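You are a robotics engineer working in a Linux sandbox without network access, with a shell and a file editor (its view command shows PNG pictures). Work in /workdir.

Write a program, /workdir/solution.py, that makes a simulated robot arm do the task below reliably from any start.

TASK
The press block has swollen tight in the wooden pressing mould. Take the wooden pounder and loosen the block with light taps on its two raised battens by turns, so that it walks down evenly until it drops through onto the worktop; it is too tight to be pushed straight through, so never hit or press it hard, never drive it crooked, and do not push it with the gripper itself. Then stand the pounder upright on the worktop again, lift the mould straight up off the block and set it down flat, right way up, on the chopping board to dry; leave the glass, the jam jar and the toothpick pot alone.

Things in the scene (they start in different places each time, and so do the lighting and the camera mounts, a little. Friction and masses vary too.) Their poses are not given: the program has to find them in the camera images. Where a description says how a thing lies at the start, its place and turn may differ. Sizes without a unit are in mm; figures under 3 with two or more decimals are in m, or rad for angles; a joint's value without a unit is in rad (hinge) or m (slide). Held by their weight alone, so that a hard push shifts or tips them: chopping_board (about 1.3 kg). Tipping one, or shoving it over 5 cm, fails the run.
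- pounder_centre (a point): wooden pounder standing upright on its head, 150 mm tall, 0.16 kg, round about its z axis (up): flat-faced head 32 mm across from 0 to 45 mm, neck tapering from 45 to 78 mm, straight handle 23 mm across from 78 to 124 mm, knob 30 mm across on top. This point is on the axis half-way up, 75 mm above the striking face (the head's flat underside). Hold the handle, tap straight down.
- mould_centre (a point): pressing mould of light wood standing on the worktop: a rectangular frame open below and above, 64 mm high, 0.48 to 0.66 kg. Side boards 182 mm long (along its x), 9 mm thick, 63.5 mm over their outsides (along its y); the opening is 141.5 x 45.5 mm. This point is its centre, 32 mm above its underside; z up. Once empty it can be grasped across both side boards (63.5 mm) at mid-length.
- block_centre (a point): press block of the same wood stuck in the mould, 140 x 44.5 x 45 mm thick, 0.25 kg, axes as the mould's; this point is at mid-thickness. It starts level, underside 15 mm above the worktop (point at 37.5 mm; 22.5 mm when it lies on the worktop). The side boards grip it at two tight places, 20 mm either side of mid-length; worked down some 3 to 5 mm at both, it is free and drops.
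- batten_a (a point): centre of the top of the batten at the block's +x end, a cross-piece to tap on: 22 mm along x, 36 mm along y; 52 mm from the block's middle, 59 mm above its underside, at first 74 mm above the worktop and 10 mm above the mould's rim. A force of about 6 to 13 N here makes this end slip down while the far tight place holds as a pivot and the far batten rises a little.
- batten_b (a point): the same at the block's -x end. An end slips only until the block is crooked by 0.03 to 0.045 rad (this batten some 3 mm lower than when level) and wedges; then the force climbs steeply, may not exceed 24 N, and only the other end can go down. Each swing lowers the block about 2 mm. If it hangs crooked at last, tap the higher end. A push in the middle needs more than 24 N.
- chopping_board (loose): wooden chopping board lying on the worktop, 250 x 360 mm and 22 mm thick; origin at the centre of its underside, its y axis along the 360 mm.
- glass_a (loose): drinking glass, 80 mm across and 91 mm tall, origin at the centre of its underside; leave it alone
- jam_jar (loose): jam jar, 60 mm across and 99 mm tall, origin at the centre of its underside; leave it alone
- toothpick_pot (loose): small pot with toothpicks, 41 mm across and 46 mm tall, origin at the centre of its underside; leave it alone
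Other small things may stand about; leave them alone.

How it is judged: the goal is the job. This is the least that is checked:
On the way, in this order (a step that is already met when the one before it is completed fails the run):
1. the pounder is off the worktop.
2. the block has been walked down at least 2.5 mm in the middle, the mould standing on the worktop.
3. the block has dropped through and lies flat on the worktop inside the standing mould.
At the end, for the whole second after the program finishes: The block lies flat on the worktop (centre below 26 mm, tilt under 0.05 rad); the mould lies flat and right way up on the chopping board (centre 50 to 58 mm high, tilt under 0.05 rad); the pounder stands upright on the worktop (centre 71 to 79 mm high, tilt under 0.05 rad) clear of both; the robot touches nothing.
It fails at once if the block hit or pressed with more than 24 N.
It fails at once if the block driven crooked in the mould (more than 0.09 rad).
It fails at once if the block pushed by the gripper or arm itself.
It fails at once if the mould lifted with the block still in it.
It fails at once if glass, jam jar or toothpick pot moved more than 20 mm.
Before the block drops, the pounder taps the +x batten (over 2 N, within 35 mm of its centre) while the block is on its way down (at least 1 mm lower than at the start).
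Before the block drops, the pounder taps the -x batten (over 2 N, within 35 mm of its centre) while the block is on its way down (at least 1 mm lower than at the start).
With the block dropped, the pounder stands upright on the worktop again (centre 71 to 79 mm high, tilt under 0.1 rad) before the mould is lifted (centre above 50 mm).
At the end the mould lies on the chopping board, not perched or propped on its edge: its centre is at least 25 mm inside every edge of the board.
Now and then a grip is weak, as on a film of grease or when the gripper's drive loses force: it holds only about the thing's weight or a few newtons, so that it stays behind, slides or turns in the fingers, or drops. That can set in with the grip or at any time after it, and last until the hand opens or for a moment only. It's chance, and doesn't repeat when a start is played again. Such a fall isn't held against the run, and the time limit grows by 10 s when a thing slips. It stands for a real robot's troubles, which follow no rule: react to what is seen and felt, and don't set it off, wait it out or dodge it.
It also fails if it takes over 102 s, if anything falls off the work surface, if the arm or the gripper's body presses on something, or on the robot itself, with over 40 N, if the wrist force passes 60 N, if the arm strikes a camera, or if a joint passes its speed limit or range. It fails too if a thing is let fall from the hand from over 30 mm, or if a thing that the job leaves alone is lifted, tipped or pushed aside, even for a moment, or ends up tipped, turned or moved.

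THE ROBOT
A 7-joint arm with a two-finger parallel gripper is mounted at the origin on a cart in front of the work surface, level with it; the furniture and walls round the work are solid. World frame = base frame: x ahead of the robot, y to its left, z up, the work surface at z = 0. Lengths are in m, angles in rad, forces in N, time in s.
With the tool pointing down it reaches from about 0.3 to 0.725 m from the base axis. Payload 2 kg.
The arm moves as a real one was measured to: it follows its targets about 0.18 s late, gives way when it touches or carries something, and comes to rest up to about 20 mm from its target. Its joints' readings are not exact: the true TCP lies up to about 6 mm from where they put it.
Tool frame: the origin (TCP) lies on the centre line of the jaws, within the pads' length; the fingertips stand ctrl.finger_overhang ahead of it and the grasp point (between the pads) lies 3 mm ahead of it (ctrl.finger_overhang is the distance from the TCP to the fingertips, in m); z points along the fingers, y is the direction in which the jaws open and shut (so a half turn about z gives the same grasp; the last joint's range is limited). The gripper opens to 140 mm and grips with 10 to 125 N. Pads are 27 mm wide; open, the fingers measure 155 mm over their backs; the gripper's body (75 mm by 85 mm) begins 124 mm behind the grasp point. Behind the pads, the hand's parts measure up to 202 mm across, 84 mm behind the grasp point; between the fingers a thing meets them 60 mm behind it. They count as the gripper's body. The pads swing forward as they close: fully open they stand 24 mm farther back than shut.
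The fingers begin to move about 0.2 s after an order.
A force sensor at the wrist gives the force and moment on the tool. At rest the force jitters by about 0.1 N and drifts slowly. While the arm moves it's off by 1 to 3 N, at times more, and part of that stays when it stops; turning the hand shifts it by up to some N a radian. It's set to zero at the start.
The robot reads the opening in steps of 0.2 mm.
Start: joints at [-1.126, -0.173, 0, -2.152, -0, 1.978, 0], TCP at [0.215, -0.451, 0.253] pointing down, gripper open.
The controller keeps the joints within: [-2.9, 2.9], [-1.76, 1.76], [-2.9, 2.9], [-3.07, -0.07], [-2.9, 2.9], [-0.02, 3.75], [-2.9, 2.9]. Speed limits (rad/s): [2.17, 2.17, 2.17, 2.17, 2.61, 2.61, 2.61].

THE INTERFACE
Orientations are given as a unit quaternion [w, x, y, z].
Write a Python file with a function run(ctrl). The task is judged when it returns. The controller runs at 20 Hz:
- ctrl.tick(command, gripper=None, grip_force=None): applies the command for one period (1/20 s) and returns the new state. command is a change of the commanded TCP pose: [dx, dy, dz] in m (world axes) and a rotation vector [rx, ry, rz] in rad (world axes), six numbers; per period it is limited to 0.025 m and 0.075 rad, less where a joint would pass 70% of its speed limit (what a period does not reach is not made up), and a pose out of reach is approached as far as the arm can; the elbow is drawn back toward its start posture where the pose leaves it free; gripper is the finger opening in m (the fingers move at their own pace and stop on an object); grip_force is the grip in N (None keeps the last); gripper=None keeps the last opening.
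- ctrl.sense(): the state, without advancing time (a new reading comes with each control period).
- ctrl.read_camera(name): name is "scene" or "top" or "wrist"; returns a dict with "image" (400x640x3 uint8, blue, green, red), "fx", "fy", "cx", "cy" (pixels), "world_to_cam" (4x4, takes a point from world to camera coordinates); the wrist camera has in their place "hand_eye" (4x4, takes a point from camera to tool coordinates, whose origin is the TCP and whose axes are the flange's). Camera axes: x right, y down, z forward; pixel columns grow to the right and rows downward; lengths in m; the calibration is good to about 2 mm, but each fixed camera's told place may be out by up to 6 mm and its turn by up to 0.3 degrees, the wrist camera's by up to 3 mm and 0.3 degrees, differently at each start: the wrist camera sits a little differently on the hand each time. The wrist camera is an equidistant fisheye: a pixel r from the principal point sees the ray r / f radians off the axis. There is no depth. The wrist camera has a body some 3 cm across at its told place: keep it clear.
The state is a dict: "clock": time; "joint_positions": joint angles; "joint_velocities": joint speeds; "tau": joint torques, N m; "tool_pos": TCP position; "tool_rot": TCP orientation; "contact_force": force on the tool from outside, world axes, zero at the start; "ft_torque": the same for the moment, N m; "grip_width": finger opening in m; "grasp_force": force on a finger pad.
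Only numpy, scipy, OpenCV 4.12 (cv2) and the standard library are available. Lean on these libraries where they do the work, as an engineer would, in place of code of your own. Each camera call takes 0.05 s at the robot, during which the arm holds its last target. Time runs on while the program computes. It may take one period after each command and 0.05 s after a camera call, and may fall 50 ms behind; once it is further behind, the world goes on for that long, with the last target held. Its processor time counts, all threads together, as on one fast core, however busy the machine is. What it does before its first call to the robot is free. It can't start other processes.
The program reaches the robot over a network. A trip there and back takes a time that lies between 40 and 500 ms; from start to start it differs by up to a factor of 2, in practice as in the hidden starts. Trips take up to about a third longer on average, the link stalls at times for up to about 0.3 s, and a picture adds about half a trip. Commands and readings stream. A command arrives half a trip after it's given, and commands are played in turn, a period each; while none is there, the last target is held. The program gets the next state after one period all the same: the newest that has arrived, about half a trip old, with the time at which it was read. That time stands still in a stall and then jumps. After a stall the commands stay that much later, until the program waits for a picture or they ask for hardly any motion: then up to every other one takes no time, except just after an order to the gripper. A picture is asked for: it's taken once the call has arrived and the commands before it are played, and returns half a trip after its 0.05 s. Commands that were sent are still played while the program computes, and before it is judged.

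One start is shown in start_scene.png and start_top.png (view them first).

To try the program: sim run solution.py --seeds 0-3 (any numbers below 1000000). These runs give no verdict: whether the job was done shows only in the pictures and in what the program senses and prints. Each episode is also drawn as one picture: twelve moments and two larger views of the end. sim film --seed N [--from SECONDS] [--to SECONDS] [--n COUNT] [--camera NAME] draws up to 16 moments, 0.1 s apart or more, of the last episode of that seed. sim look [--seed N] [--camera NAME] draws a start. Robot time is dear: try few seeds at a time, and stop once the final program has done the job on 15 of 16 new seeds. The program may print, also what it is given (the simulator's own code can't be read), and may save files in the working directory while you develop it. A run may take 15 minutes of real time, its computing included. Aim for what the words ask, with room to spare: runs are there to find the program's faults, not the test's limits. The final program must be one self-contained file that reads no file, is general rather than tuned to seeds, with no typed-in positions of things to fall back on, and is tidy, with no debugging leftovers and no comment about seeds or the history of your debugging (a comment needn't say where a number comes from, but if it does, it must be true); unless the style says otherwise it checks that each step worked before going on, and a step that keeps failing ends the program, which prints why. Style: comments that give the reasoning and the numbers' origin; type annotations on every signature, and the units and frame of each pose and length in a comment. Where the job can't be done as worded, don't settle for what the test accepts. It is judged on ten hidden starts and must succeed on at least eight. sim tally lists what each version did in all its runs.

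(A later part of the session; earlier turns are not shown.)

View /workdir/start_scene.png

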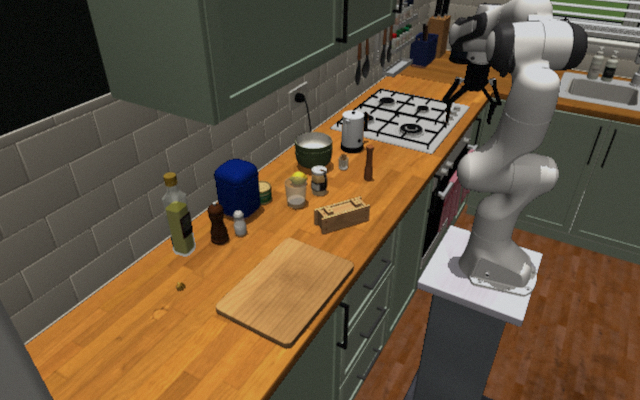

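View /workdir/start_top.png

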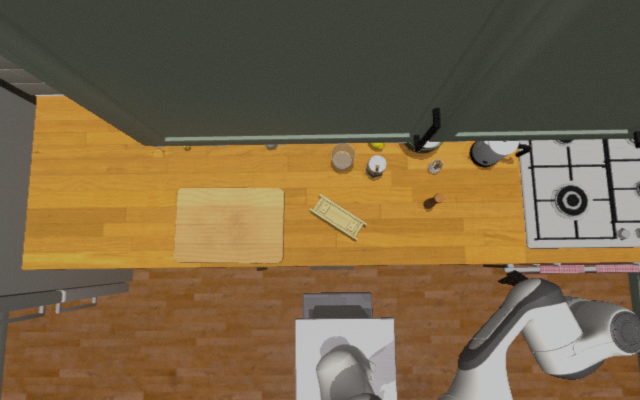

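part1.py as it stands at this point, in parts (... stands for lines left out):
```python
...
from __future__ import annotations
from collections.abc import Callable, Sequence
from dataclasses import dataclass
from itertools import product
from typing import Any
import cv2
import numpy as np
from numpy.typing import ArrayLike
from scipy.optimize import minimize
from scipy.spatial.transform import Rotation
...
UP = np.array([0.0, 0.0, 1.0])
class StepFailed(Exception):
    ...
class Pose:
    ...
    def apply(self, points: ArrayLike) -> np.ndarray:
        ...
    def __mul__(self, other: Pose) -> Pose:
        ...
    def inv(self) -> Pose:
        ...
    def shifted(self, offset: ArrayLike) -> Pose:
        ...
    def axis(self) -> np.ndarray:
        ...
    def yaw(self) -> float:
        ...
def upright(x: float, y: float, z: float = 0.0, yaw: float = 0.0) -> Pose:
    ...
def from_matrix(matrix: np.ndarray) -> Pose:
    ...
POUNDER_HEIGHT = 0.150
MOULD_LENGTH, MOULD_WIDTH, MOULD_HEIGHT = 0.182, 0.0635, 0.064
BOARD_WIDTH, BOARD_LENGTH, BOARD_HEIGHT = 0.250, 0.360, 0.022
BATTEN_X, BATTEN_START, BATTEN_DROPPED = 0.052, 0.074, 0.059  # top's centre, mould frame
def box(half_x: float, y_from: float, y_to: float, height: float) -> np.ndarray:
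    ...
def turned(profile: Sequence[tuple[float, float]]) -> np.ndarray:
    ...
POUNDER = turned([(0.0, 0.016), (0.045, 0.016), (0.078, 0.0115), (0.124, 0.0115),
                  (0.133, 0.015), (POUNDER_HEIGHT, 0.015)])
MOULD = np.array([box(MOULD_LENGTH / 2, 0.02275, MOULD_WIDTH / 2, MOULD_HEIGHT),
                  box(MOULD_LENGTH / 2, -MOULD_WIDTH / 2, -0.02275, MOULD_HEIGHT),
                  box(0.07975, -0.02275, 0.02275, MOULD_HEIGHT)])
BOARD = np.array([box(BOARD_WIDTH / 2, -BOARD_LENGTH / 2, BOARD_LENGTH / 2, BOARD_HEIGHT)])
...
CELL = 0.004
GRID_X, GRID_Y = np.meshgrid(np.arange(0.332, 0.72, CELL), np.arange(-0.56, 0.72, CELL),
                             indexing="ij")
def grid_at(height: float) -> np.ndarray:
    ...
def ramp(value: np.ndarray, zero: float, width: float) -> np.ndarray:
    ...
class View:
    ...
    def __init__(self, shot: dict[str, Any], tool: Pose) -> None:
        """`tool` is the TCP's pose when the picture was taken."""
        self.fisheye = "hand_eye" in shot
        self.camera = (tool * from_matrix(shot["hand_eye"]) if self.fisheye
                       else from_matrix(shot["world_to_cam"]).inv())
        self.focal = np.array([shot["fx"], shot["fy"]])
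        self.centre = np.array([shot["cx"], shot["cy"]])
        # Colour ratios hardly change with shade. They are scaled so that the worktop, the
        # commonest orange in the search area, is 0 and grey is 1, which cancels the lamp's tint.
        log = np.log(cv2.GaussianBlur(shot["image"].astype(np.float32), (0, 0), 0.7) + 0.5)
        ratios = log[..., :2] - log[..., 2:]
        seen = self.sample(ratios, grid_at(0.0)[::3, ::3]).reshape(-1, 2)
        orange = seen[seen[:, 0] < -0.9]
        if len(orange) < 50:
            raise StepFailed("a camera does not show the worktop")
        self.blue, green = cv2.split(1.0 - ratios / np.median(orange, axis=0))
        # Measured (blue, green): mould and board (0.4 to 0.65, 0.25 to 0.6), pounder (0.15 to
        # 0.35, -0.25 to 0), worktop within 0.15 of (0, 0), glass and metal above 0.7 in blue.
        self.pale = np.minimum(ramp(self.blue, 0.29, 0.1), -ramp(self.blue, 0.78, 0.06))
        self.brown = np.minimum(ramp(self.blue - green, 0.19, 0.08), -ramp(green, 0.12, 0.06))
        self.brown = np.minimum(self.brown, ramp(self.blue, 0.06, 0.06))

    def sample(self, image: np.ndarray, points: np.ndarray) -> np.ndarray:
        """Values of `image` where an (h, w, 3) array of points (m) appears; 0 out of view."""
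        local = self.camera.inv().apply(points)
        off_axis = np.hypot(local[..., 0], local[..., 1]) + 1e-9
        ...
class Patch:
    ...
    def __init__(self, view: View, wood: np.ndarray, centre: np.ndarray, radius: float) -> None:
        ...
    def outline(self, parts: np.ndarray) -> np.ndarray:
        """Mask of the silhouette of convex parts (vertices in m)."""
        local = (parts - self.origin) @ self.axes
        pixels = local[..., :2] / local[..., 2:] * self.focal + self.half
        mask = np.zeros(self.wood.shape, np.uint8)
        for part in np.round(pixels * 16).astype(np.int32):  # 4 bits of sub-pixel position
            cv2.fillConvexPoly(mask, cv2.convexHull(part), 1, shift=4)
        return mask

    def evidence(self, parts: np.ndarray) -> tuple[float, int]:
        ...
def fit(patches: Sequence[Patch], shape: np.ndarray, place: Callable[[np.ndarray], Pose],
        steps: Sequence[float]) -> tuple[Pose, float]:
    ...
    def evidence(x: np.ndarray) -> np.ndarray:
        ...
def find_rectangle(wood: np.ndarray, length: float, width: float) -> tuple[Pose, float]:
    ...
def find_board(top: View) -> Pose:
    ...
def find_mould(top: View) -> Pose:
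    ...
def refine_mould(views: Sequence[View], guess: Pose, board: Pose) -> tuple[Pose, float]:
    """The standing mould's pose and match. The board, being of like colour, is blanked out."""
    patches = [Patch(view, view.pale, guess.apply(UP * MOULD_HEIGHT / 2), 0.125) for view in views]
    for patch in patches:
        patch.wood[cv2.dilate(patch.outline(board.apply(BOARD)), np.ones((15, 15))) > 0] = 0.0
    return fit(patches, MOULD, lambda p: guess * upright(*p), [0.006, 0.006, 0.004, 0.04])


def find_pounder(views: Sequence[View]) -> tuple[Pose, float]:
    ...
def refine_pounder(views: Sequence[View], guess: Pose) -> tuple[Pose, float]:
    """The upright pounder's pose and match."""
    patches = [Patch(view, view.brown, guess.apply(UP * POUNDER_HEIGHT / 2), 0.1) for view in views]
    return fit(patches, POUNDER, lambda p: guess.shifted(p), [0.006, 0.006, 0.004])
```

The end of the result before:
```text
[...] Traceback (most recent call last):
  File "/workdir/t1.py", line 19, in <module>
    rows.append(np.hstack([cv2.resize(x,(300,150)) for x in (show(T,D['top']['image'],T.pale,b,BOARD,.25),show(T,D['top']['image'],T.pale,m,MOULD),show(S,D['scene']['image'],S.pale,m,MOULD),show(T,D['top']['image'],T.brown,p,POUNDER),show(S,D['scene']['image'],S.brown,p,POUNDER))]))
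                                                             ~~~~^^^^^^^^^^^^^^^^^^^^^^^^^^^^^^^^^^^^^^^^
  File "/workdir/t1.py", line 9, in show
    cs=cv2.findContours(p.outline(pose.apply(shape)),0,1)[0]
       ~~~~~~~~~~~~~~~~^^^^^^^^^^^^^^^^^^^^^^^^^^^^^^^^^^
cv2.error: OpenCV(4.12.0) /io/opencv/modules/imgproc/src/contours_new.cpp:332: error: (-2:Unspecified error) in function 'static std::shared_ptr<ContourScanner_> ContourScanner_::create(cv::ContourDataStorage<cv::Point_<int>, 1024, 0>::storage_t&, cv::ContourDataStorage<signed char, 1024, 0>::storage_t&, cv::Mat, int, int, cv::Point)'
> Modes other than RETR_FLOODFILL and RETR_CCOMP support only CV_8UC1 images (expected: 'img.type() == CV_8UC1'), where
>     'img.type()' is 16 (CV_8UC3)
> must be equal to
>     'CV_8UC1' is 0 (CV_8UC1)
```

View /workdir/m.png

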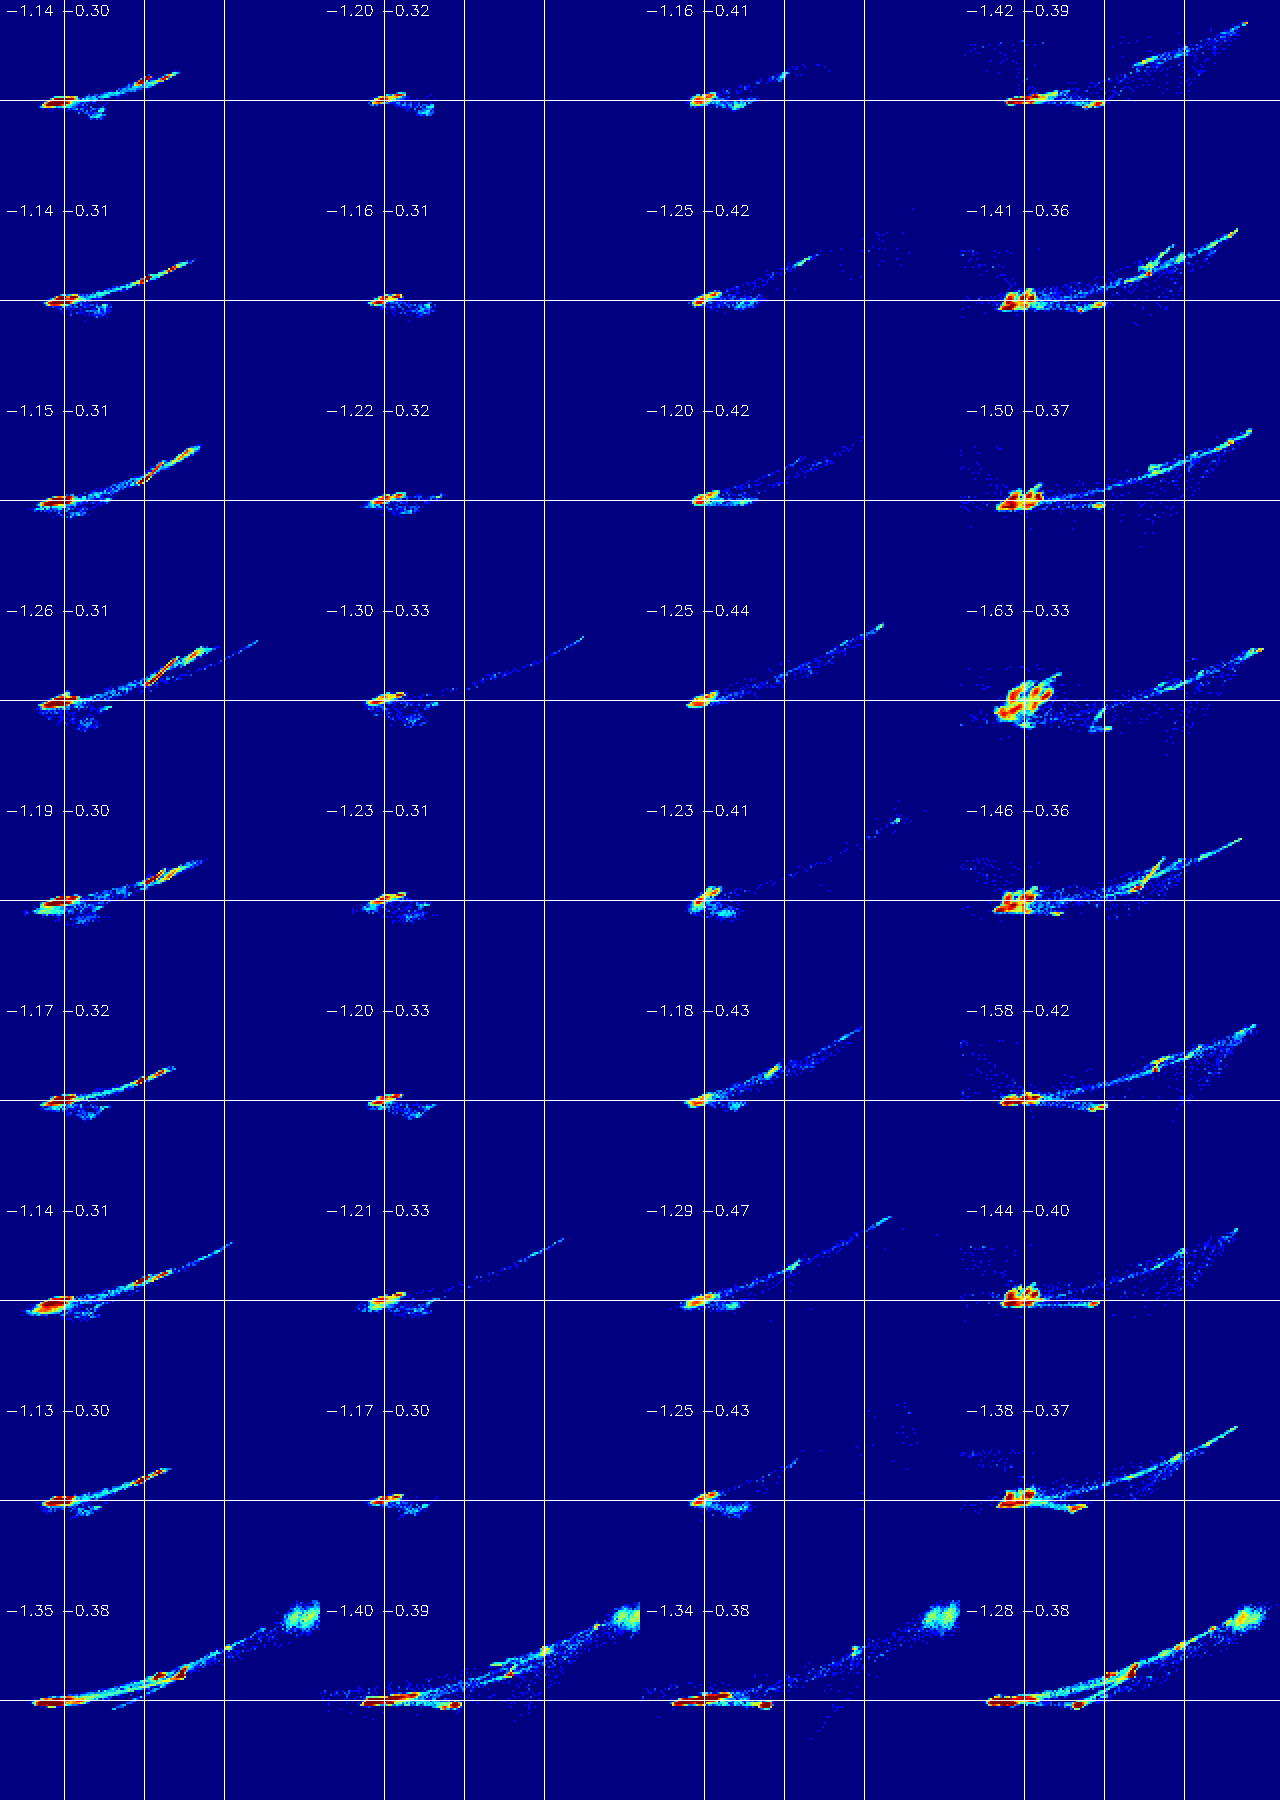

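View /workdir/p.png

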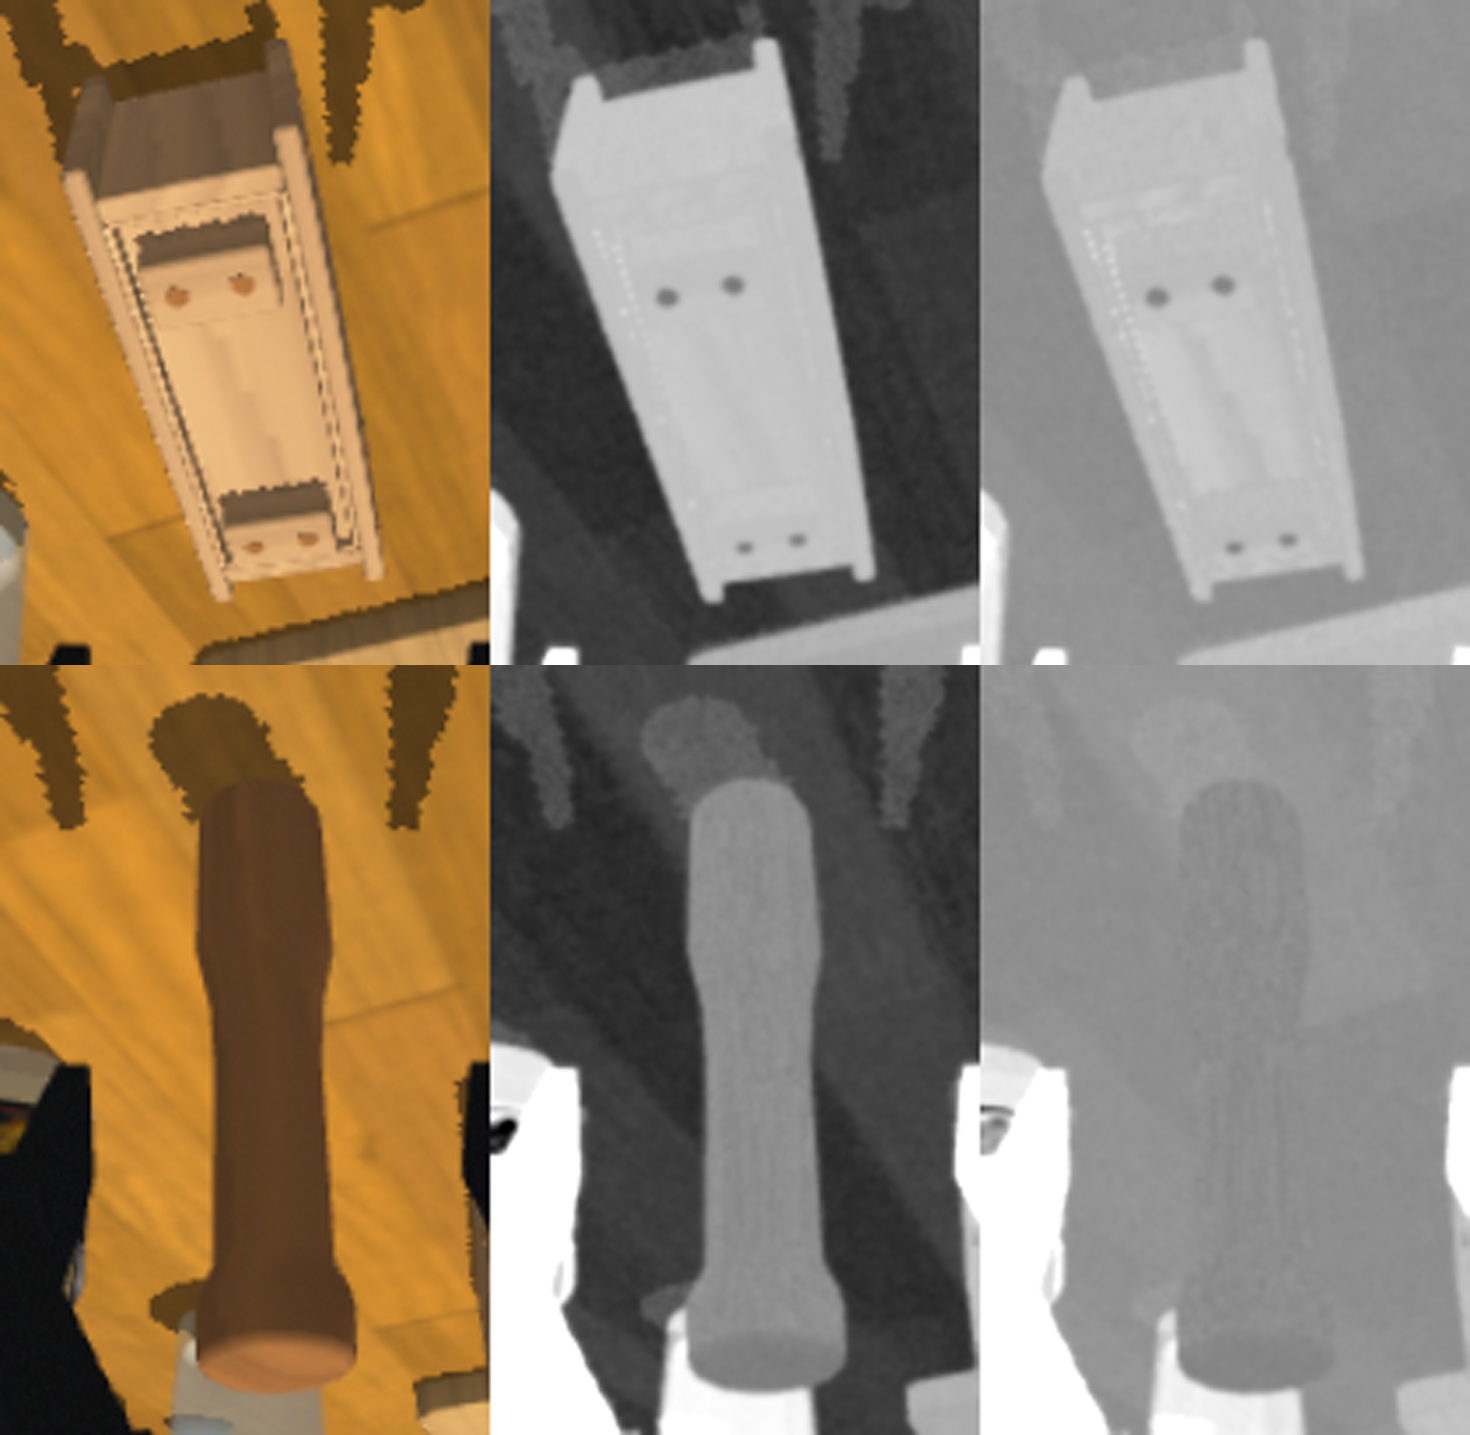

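```bash
cd /workdir; sed -i 's/np.zeros(self.wood.shape, np.uint8)/np.zeros(self.wood.shape[:2], np.uint8)/' part1.py; python3 t1.py
```

```text
0 B [484.4 400.9   0. ] -0.07 M [480.  28.   0.] [480.5  23.2 -12.4] -0.22 0.81 P [ 500. -216.    0.] [ 500.1 -213.7   -2.8] 0.98 0.36 t 0.36
1 B [460.  434.8   0. ] -0.03 M [528.  36.   0.] [529.1  38.2   2.2] 0.29 0.82 P [ 512. -296.    0.] [ 509.6 -292.3   -2.2] 0.96 0.34 t 0.36
2 B [484.3 466.9   0. ] 0.10 M [468.  -4.   0.] [470.   -7.  -17.3] -0.24 0.87 P [ 496. -216.    0.] [ 506.7 -234.7  -25. ] 0.48 0.33 t 0.37
3 B [514.1 434.9   0. ] 0.02 M [492.  -8.   0.] [495.1  -7.2   3.3] 0.20 0.84 P [ 460. -288.    0.] [ 458.2 -293.3    4.2] 0.82 0.28 t 0.32
4 B [466.7 405.3   0. ] 0.06 M [484. -20.   0.] [485.  -23.    4.8] -0.41 0.78 P [ 552. -260.    0.] [ 549.7 -257.5    0.5] 0.99 0.37 t 0.34
5 B [509.7 422.9   0. ] 0.08 M [520.  20.   0.] [523.7  21.6   5.9] -0.41 0.80 P [ 440. -248.    0.] [ 438.5 -243.8   -1.4] 0.45 -0.05 t 0.34
6 B [467.8 409.5   0. ] -0.05 M [448.  36.   0.] [450.3  35.4   3.9] -0.08 0.84 P [ 488. -304.    0.] [ 487.8 -300.8   -0.6] 0.69 0.06 t 0.30
7 B [461.5 440.    0. ] -0.03 M [452. 100.   0.] [452.4  97.1  -7.1] -0.15 0.69 P [ 520. -312.    0.] [ 515.2 -305.8   -3.3] 0.69 0.31 t 0.33
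8 B [480.1 426.3   0. ] -0.02 M [456.  36.   0.] [460.1  36.    6.4] 0.21 0.73 P [ 428. -316.    0.] [ 429.1 -315.     5.1] 0.95 0.31 t 0.34
9 B [483.8 425.1   0. ] 0.04 M [520. -24.   0.] [519.7 -25.2  -2.1] 0.47 0.78 P [ 476. -300.    0.] [ 480.  -306.9   -3.8] 0.70 0.14 t 0.35
10 B [531.3 457.3   0. ] 0.04 M [460. -40.   0.] [464.1 -39.3  -1.9] -0.32 0.74 P [ 440. -256.    0.] [ 439.9 -252.7   -0.7] 0.89 0.43 t 0.34
11 B [503.6 363.5   0. ] 0.06 M [428.   0.   0.] [431.1   4.1   2.8] -0.32 0.88 P [ 548. -252.    0.] [ 550.2 -265.2  -13. ] 0.43 0.18 t 0.37
12 B [512.6 381.1   0. ] -0.14 M [472.  52.   0.] [473.4  51.7   4.5] -0.42 0.83 P [ 468. -272.    0.] [ 465.5 -266.7    1.1] 0.94 0.28 t 0.33
13 B [509.8 409.    0. ] -0.12 M [520.  28.   0.] [520.8  25.3  -0.5] -0.46 0.82 P [ 508. -204.    0.] [ 508.9 -204.1    0.7] 0.81 0.30 t 0.34
14 B [526.7 446.6   0. ] -0.06 M [504.  20.   0.] [506.1  21.6   0.2] 0.48 0.81 P [ 524. -268.    0.] [ 524.1 -268.5    1.1] 0.37 0.20 t 0.34
15 B [468.4 428.    0. ] 0.07 M [460. -12.   0.] [461.9 -13.1  -6.9] -0.46 0.85 P [ 444. -244.    0.] [ 437.9 -231.    -8.5] 0.64 0.03 t 0.35
mould [479.2  26.    0.7] -0.21807118888314592 0.9630117159749623 0.2734910070000005
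pre [ 508.1 -206.4  -10.9] -1.5707963267948966 0.9197167883602251 0.15486818000000113
at [ 507.7 -209.    -5.6] -1.5707963267948966 0.940985193073278 0.32160309799999887
grip [ 505.4 -208.1   -5.2] -1.5707963267948966 0.8242227446941764 0.29921096500000033
```

View /workdir/m.png

View /workdir/p.png

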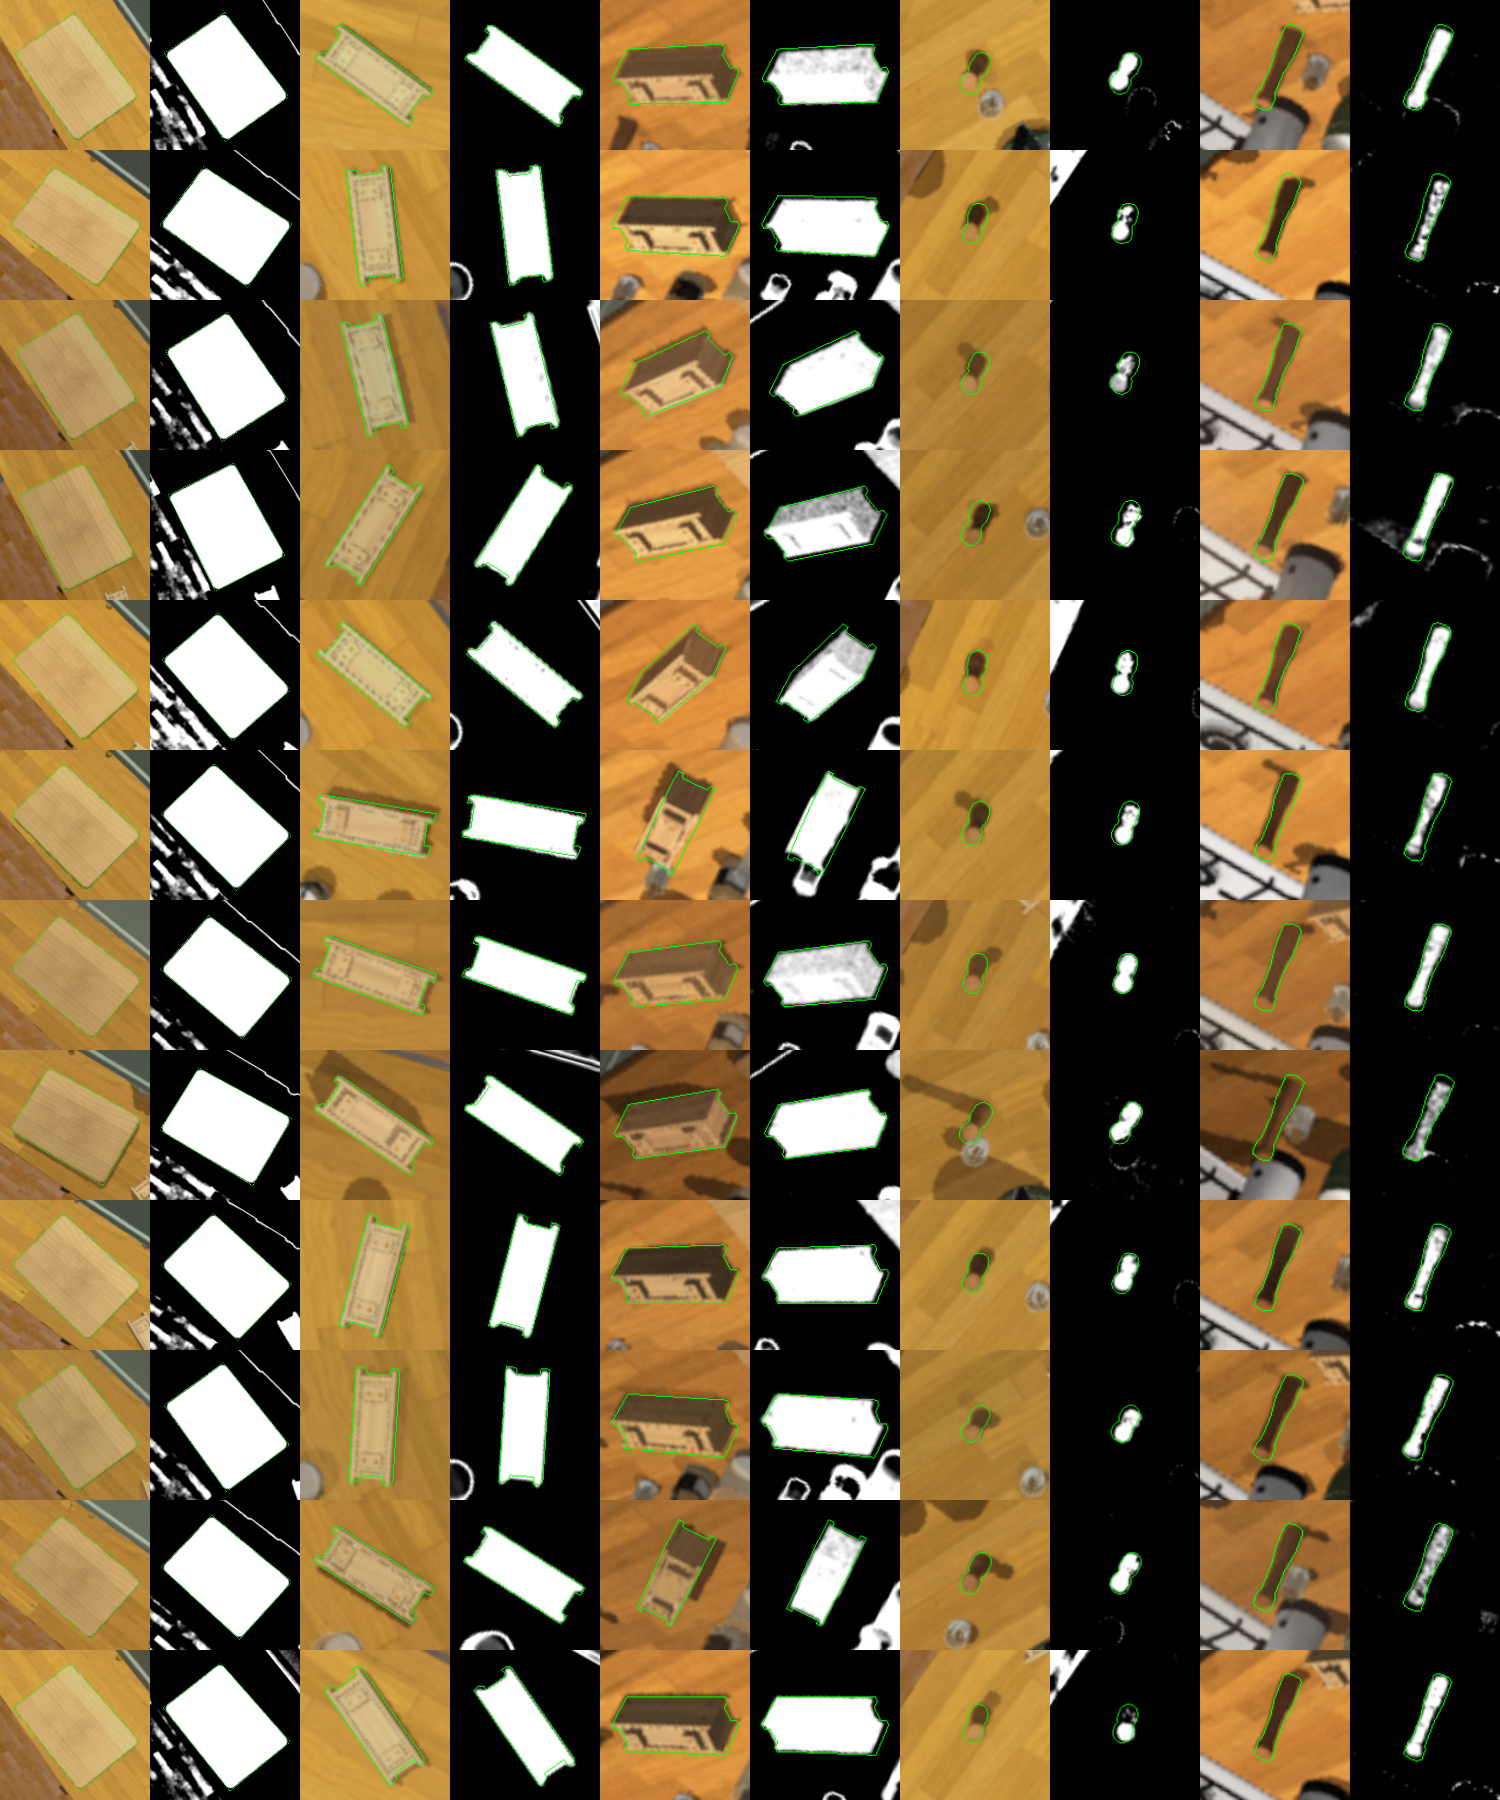

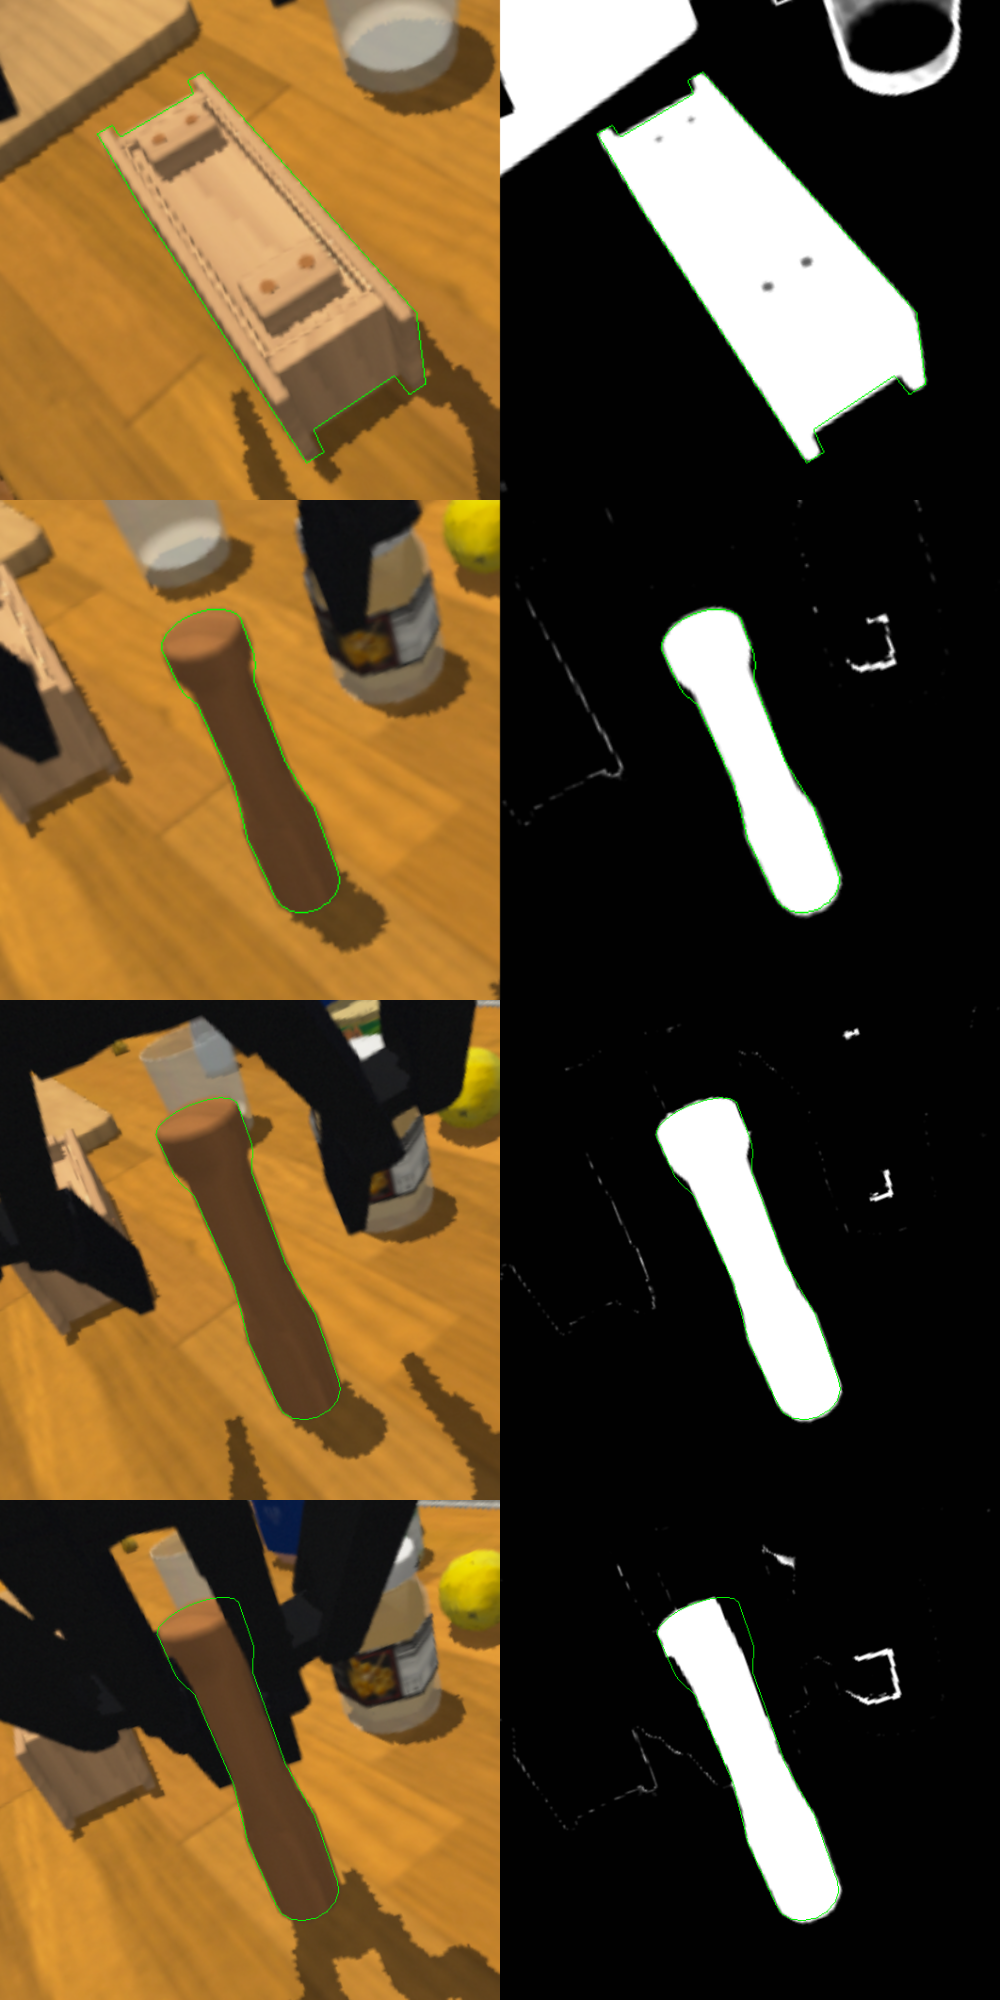

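```bash
cd /workdir; python3 - <<'E'
s=open('part1.py').read()
s=s.replace('''        self.brown = np.minimum(self.brown, ramp(self.blue, 0.06, 0.06))
''','''        self.brown = np.minimum(self.brown, ramp(self.blue, 0.06, 0.06))
        # The black fingers (all channels under 28) and the pounder can hide what is behind them.
        fingers = log.max(axis=2) < np.log(28.0)
        self.pale[fingers | (self.brown > 0.5)] = 0.0
        self.brown[fingers & (self.blue > 0.5)] = -0.2
''')
s=s.replace('''    return fit(patches, MOULD, lambda p: guess * upright(*p), [0.006, 0.006, 0.004, 0.04])''','''    return fit(patches, MOULD, lambda p: guess * upright(p[0], p[1], 0.0, p[2]),
               [0.006, 0.006, 0.04])''')
s=s.replace('''lambda p: guess.shifted(p), [0.006, 0.006, 0.004])''','''lambda p: guess.shifted([*p, 0.0]), [0.008, 0.008])''')
s=s.replace("np.zeros(self.wood.shape[:2], np.uint8)","np.zeros(self.wood.shape[:2], np.uint8)")
open('part1.py','w').write(s)
E
cat > part2.py <<'E'


# ---------------------------------------------------------------- moving

PERIOD = 0.05
STIFFNESS = 600.0  # N/m, measured by pressing down on the worktop


def hand(yaw: float, lean: float) -> Rotation:
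    """Tool pointing down, jaws level, fingers tipped by `lean` toward the heading `yaw` (rad)."""
    return Rotation.from_euler("ZYX", [yaw, -lean, np.pi])


class Arm:
    """Drives the TCP to goal poses, learning the offset that sag and joint friction call for."""

    def __init__(self, ctrl: Any) -> None:
        self.ctrl = ctrl
        self.state = ctrl.sense()
        self.goal = self.sent = self.tool
        self.offset = np.zeros(6)  # added to the goal: m, then a rotation vector in rad
        self.forces = [self.state["contact_force"]]
        self.fresh = True  # False while the link stalls and the reading is an old one

    @property
    def tool(self) -> Pose:
        """The TCP's latest reported pose."""
        return Pose(self.state["tool_pos"],
                    Rotation.from_quat(self.state["tool_rot"], scalar_first=True))

    def force(self, readings: int) -> np.ndarray:
        """Mean of the latest wrist forces (N)."""
        return np.mean(self.forces[-readings:], axis=0)

    def error(self) -> np.ndarray:
        """From the reported pose to the goal: m, then a rotation vector in rad."""
        tool = self.tool
        return np.r_[self.goal.pos - tool.pos, (self.goal.rot * tool.rot.inv()).as_rotvec()]

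    def step(self, **gripper: float) -> None:
        """One control period toward the goal."""
        target = Pose(self.goal.pos + self.offset[:3],
                      Rotation.from_rotvec(self.offset[3:]) * self.goal.rot)
        command = np.r_[target.pos - self.sent.pos, (target.rot * self.sent.rot.inv()).as_rotvec()]
        before, self.sent = self.state["clock"], target
        self.state = self.ctrl.tick(command, **gripper)
        self.fresh = self.state["clock"] > before
        if self.fresh:
            self.forces.append(self.state["contact_force"])

    def wait(self, seconds: float, **gripper: float) -> None:
        for _ in range(round(seconds / PERIOD)):
            self.step(**gripper)
            gripper = {}

    def trim(self, axes: ArrayLike = 1.0) -> None:
        """Integrate the error into the offset, at a rate (2/s) that the 0.35 s lag allows."""
        if self.fresh:
            self.offset += 2.0 * PERIOD * np.clip(self.error(), -0.03, 0.03) * axes

    def move(self, goal: Pose, speed: float = 0.25, each: Callable[[], None] | None = None) -> None:
        """Send a smooth straight move at a mean `speed` (m/s); the arm arrives a little later."""
        start = self.goal
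        shift, turn = goal.pos - start.pos, (goal.rot * start.rot.inv()).as_rotvec()
        # The peak rate is pi / 2 of the mean: 0.85 rad/s stays under the 1.5 rad/s allowed.
        seconds = max(np.linalg.norm(shift) / speed + 0.2, np.linalg.norm(turn) / 0.85)
        for phase in np.linspace(0.0, np.pi, int(seconds / PERIOD) + 2)[1:]:
            share = (1.0 - np.cos(phase)) / 2
            self.goal = Pose(start.pos + share * shift,
                             Rotation.from_rotvec(share * turn) * start.rot)
            self.step()
            if each:
                each()

    def rest(self) -> None:
        """Wait until the readings show the arm standing still at the end of its move."""
        self.wait(0.25)
        for _ in range(30):
            if self.fresh and abs(self.state["joint_velocities"]).max() < 0.03:
                return
            self.step()

    def settle(self, tolerance: float = 0.002) -> None:
        """Bring the TCP within `tolerance` m of the goal, and 5 rad per m of that in turn."""
        self.rest()
        for _ in range(30):
            if np.all(abs(self.error()) < tolerance * np.repeat([1.0, 5.0], 3)):
                return
            self.trim()
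            self.step()
        if np.linalg.norm(self.error()[:3]) > 0.012:
            raise StepFailed("the arm does not reach its goal")

    def grip(self, width: float, force: float) -> float:
        """Drive the jaws to `width` m with `force` N; returns the width at which they stop."""
        self.wait(0.5, gripper=width, grip_force=force)
        start = self.state["clock"]
        while self.state["clock"] < start + 2.0:
            before = self.state["grip_width"]
            self.wait(0.1)
            arrived = abs(before - width) < 0.003 or self.state["grasp_force"] > 0.5
            if self.fresh and arrived and abs(self.state["grip_width"] - before) < 0.0005:
                break
        return self.state["grip_width"]

    def look(self, camera: str = "wrist") -> View:
        """A picture; the arm should be at rest."""
        shot = self.ctrl.read_camera(camera)
        self.state = self.ctrl.sense()
        return View(shot, self.tool)

    def press(self, force: float, lowest: float, speed: float) -> tuple[float | None, bool]:
        """Go straight down at `speed` m/s and press with `force` N, then stop.

        Gives up if the TCP gets below the height `lowest` (m). Returns the TCP's height at first
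        touch (None if there was none) and whether the force was reached. The rate falls as the
        force nears its aim, so a late reading cannot make it overshoot by much.
        """
        free, touch = self.force(4), None
        inward = -np.r_[self.goal.pos[:2], 0.0] / np.linalg.norm(self.goal.pos[:2])
        for _ in range(120):
            load, height = self.force(1) - free, self.tool.pos[2]
            if touch is None and self.force(2)[2] - free[2] > 1.5:
                touch = height
            if self.force(2)[2] - free[2] > force or height < lowest:
                return touch, height >= lowest
            if self.fresh:
                down = np.clip(2.0 * (force + 2.5 - load[2]) / STIFFNESS, 0.0, speed) * PERIOD
                self.goal = self.goal.shifted(-down * UP)
                if touch is None:
                    self.trim([1, 1, 0, 1, 1, 1])
                else:
                    self.goal = self.goal.shifted(0.25 * down * inward)
                    self.goal = self.goal.shifted(1.0 * PERIOD * load * [1, 1, 0] / STIFFNESS)
            self.step()
        return touch, False


# ---------------------------------------------------------------- the job

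POUNDER_HAND = hand(np.radians(65), np.radians(36))
HANDLE_GRIP = 0.100
TAP_X = BATTEN_X + 0.007
TAP_FORCE = 15.5


class Job:
    def __init__(self, ctrl: Any) -> None:
        self.arm = Arm(ctrl)
        self.arm.step(gripper=0.07)
        top, scene = self.arm.look("top"), self.arm.look("scene")
        self.board, self.mould = find_board(top), find_mould(top)
        self.pounder, match = find_pounder([top, scene])
        self.held = upright(0, 0)

    def log(self, *a):
        print('%.1f' % self.arm.state['clock'], *a)

    def take_pounder(self) -> None:
        arm = self.arm
        def grasp(back): return Pose(self.pounder.pos + HANDLE_GRIP * UP - POUNDER_HAND.apply(UP) * (0.003 + back), POUNDER_HAND)
        arm.move(grasp(0.10))
        arm.rest()
        self.pounder, m = refine_pounder([arm.look()], self.pounder)
        self.log('pounder', self.pounder.pos, m)
        arm.offset += arm.error()
        arm.move(grasp(0.0), 0.15)
        arm.settle()
        self.log('err', arm.error())
        w = arm.grip(0.0, 80.0)
        self.pounder, m = refine_pounder([arm.look()], self.pounder)
        self.held = arm.tool.inv() * self.pounder
        self.log('held', w, self.pounder.pos, m, self.held.pos, self.held.axis)

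    def tool_for(self, head: np.ndarray) -> Pose:
        return Pose(head - POUNDER_HAND.apply(self.held.pos), POUNDER_HAND)

    def tap(self) -> None:
        arm = self.arm
        arm.move(self.tool_for(self.pounder.pos + UP * 0.10))
        for n in range(9):
            end = -1 if n % 2 == 0 else 1
            hover = lambda: self.tool_for(self.mould.apply([end * TAP_X, 0, BATTEN_START + (0.015 if n == 0 else 0.008)]))
            arm.move(hover())
            arm.rest()
            view = arm.look()
            if end < 0:
                self.mould, m = refine_mould([view], self.mould, self.board)
                self.log('mould', self.mould.pos, self.mould.yaw, m)
                arm.move(hover())
            arm.settle()
            reach = -POUNDER_HAND.apply(self.held.pos)[2]
            self.log('err', arm.error())
            touch, ok = arm.press(TAP_FORCE, reach + 0.052, 0.025)
            z = arm.tool.pos[2] - reach
            self.log('TAP', n, touch and touch - reach, z, ok)
            arm.move(hover().shifted(UP * 0.012), 0.1)
            if touch is None or touch - reach < 0.066:
                break

    def stand(self) -> None:
        arm = self.arm
        arm.move(self.tool_for(self.pounder.pos + UP * 0.10))
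        arm.move(self.tool_for(self.pounder.pos + UP * 0.012))
        arm.settle(0.003)
        r = arm.press(3.0, self.tool_for(self.pounder.pos).pos[2] - 0.01, 0.02)
        self.log('stand', r, arm.error())
        arm.grip(0.07, 40)
        arm.move(arm.goal.shifted(-0.1 * arm.goal.axis))
        arm.rest()
        self.pounder, m = refine_pounder([arm.look()], self.pounder)
        self.log('pounder', self.pounder.pos, m)

    def move_mould(self) -> None:
        arm = self.arm
        arm.step(gripper=0.095)
        arm.move(arm.goal.shifted(UP * 0.03))
        arm.move(Pose(self.mould.pos + [-0.02, -0.03, 0.2], POUNDER_HAND))
        arm.rest()
        self.mould, m = refine_mould([arm.look()], self.mould, self.board)
        self.log('mould', self.mould.pos, self.mould.yaw, m)
        rot = hand(self.mould.yaw, 0)
        arm.move(Pose(self.mould.pos + UP * 0.105, rot))
        arm.settle(0.003)
        self.mould, m = refine_mould([arm.look()], self.mould, self.board)
        self.log('mould', self.mould.pos, self.mould.yaw, m)
        rot = hand(self.mould.yaw, 0)
        arm.move(Pose(self.mould.pos + UP * 0.036, rot), 0.1)
        arm.settle(0.0015)
        f0 = arm.force(4)
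        self.log('err', arm.error())
        w = arm.grip(0.0, 100)
        arm.move(arm.goal.shifted(UP * 0.09), 0.07, lambda: arm.trim([1, 1, 0, 1, 1, 1]))
        arm.rest()
        self.log('lift', w, arm.error(), arm.force(4) - f0)
        arm.look()
        rot = hand(self.board.yaw + np.pi / 2, 0)
        arm.move(Pose(arm.goal.pos + [-0.03, 0.02, 0], rot))
        spot = self.board.apply([-0.03, -0.04, 0])
        arm.move(Pose(spot + UP * arm.goal.pos[2], rot))
        arm.move(Pose(spot + UP * 0.075, rot))
        arm.settle(0.004)
        r = arm.press(7.0, 0.04, 0.02)
        self.log('set', r, arm.error())
        arm.grip(0.1, 40)
        arm.move(arm.goal.shifted(UP * 0.085))
        arm.rest()
        arm.look()


def run(ctrl: Any) -> None:
    job = Job(ctrl)
    job.take_pounder()
    job.tap()
    job.stand()
    job.move_mould()
E
cat > harness.py <<'E'

import pickle as _pk, traceback as _tb
_run = run
def run(ctrl):
    np.set_printoptions(precision=4, suppress=True, linewidth=160)
    log, pics = [], []
    class P:
        finger_overhang = ctrl.finger_overhang
        cp = ctrl.sense()['tool_pos'].copy()
        def sense(s): return ctrl.sense()
        def tick(s, c, **k):
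            r = ctrl.tick(c, **k); s.cp = s.cp + c[:3]; log.append(dict(r, cp=s.cp, c=np.array(c))); return r
        def read_camera(s, n):
            c = ctrl.read_camera(n); pics.append((n, c, ctrl.sense())); return c
    try: _run(P())
    except Exception: print(_tb.format_exc())
    k = int(pics[0][1]['image'].sum()); print('KEY', k)
    _pk.dump((log, pics), open('d/r_%d.pkl' % k, 'wb'))
E
cat > go.sh <<'E'
#!/bin/bash
cat $SRC harness.py > dev.py
sim run dev.py --seeds $1 > out.txt; cat out.txt
awk '/^seed [0-9]+: /{s=$2+0} /KEY/{system("mv d/r_"$2".pkl d/r"s".pkl")}' out.txt
E
chmod +x go.sh; SRC="part1.py part2.py" ./go.sh 0
```

```text
seed 0: ran (90.08 s, 0.17 s of it while the program computed)
  peaks (forces smoothed over 0.04 s; joint_speed as a share of its limit): {'wrist_N': 18.26, 'joint_speed': 0.56}
  printed:
    3.8 pounder [ 0.5048 -0.2164  0.    ] 0.792527257513009
    6.2 err [-0.0009 -0.0001  0.0016  0.0006  0.0011  0.0012]
    7.1 held 0.02214 [ 0.5038 -0.2146  0.    ] 0.819425912838881 [-0.0588 -0.0016  0.0848] [ 0.5866  0.004  -0.8099]
    10.8 mould [0.4789 0.0271 0.    ] 1.3528233811260764 0.6974531504688966
    14.3 err [ 0.0018 -0.0001  0.0002  0.0036  0.0009  0.0049]
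    16.7 TAP 0 0.07326283011526859 0.07064083496627209 True
    20.5 err [-0.0008 -0.0006  0.0019 -0.0024 -0.0014  0.0032]
    23.3 TAP 1 0.07586840227741247 0.06951360907568009 True
    26.0 mould [0.4793 0.0269 0.    ] 1.3532725161334513 0.65667410510388
    28.3 err [-0.0015 -0.0001  0.0005 -0.0034  0.0012  0.0083]
    30.6 TAP 2 0.07493349161589948 0.0675321174901828 True
    34.3 err [-0.0006 -0.0004  0.0003  0.0021 -0.0003 -0.0093]
    37.2 TAP 3 0.07296117206707763 0.06496768944363486 True
    39.6 mould [0.4789 0.0266 0.    ] 1.353902163414823 0.6641032116640915
    41.5 err [-0.001  -0.0012 -0.0011 -0.0047  0.0041  0.0084]
    43.8 TAP 4 0.06982704547593709 0.06308004346960154 True
    47.4 err [-0.0005 -0.0006  0.0004  0.0018 -0.0004 -0.0086]
    50.2 TAP 5 0.06690383257897693 0.059433878151826505 True
    52.7 mould [0.4789 0.0266 0.    ] 1.353902163414823 0.6700820485085818
    53.9 err [-0.0009 -0.0013 -0.0017 -0.004   0.0047  0.0087]
    56.3 TAP 6 0.06359746698792611 0.06256700686559737 True
    62.9 stand (np.float64(0.10362694795329146), np.True_) [ 0.0032 -0.002  -0.014   0.0036 -0.0004  0.0039]
    65.0 pounder [ 0.4975 -0.2286  0.    ] 0.7431753630770898
    68.8 mould [0.479  0.0261 0.    ] 1.3541118211336225 0.9623809990207302
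    72.3 mould [0.4826 0.0293 0.    ] 1.3552341135475663 0.968797080625251
    75.7 err [-0.0015  0.0013  0.0024  0.0066 -0.0015 -0.0001]
    78.3 lift 0.061704999999999996 [ 0.0003 -0.0009  0.0123  0.0012  0.0008  0.0099] [-0.1183  0.1808 -5.5713]
    86.5 set (np.float64(0.06029807543487323), np.True_) [-0.0004  0.     -0.0359  0.0061 -0.0077 -0.0061]
    KEY 84800620
seed 0 drawn, picture: /workdir/pics/film_35_0.png
1 run
```

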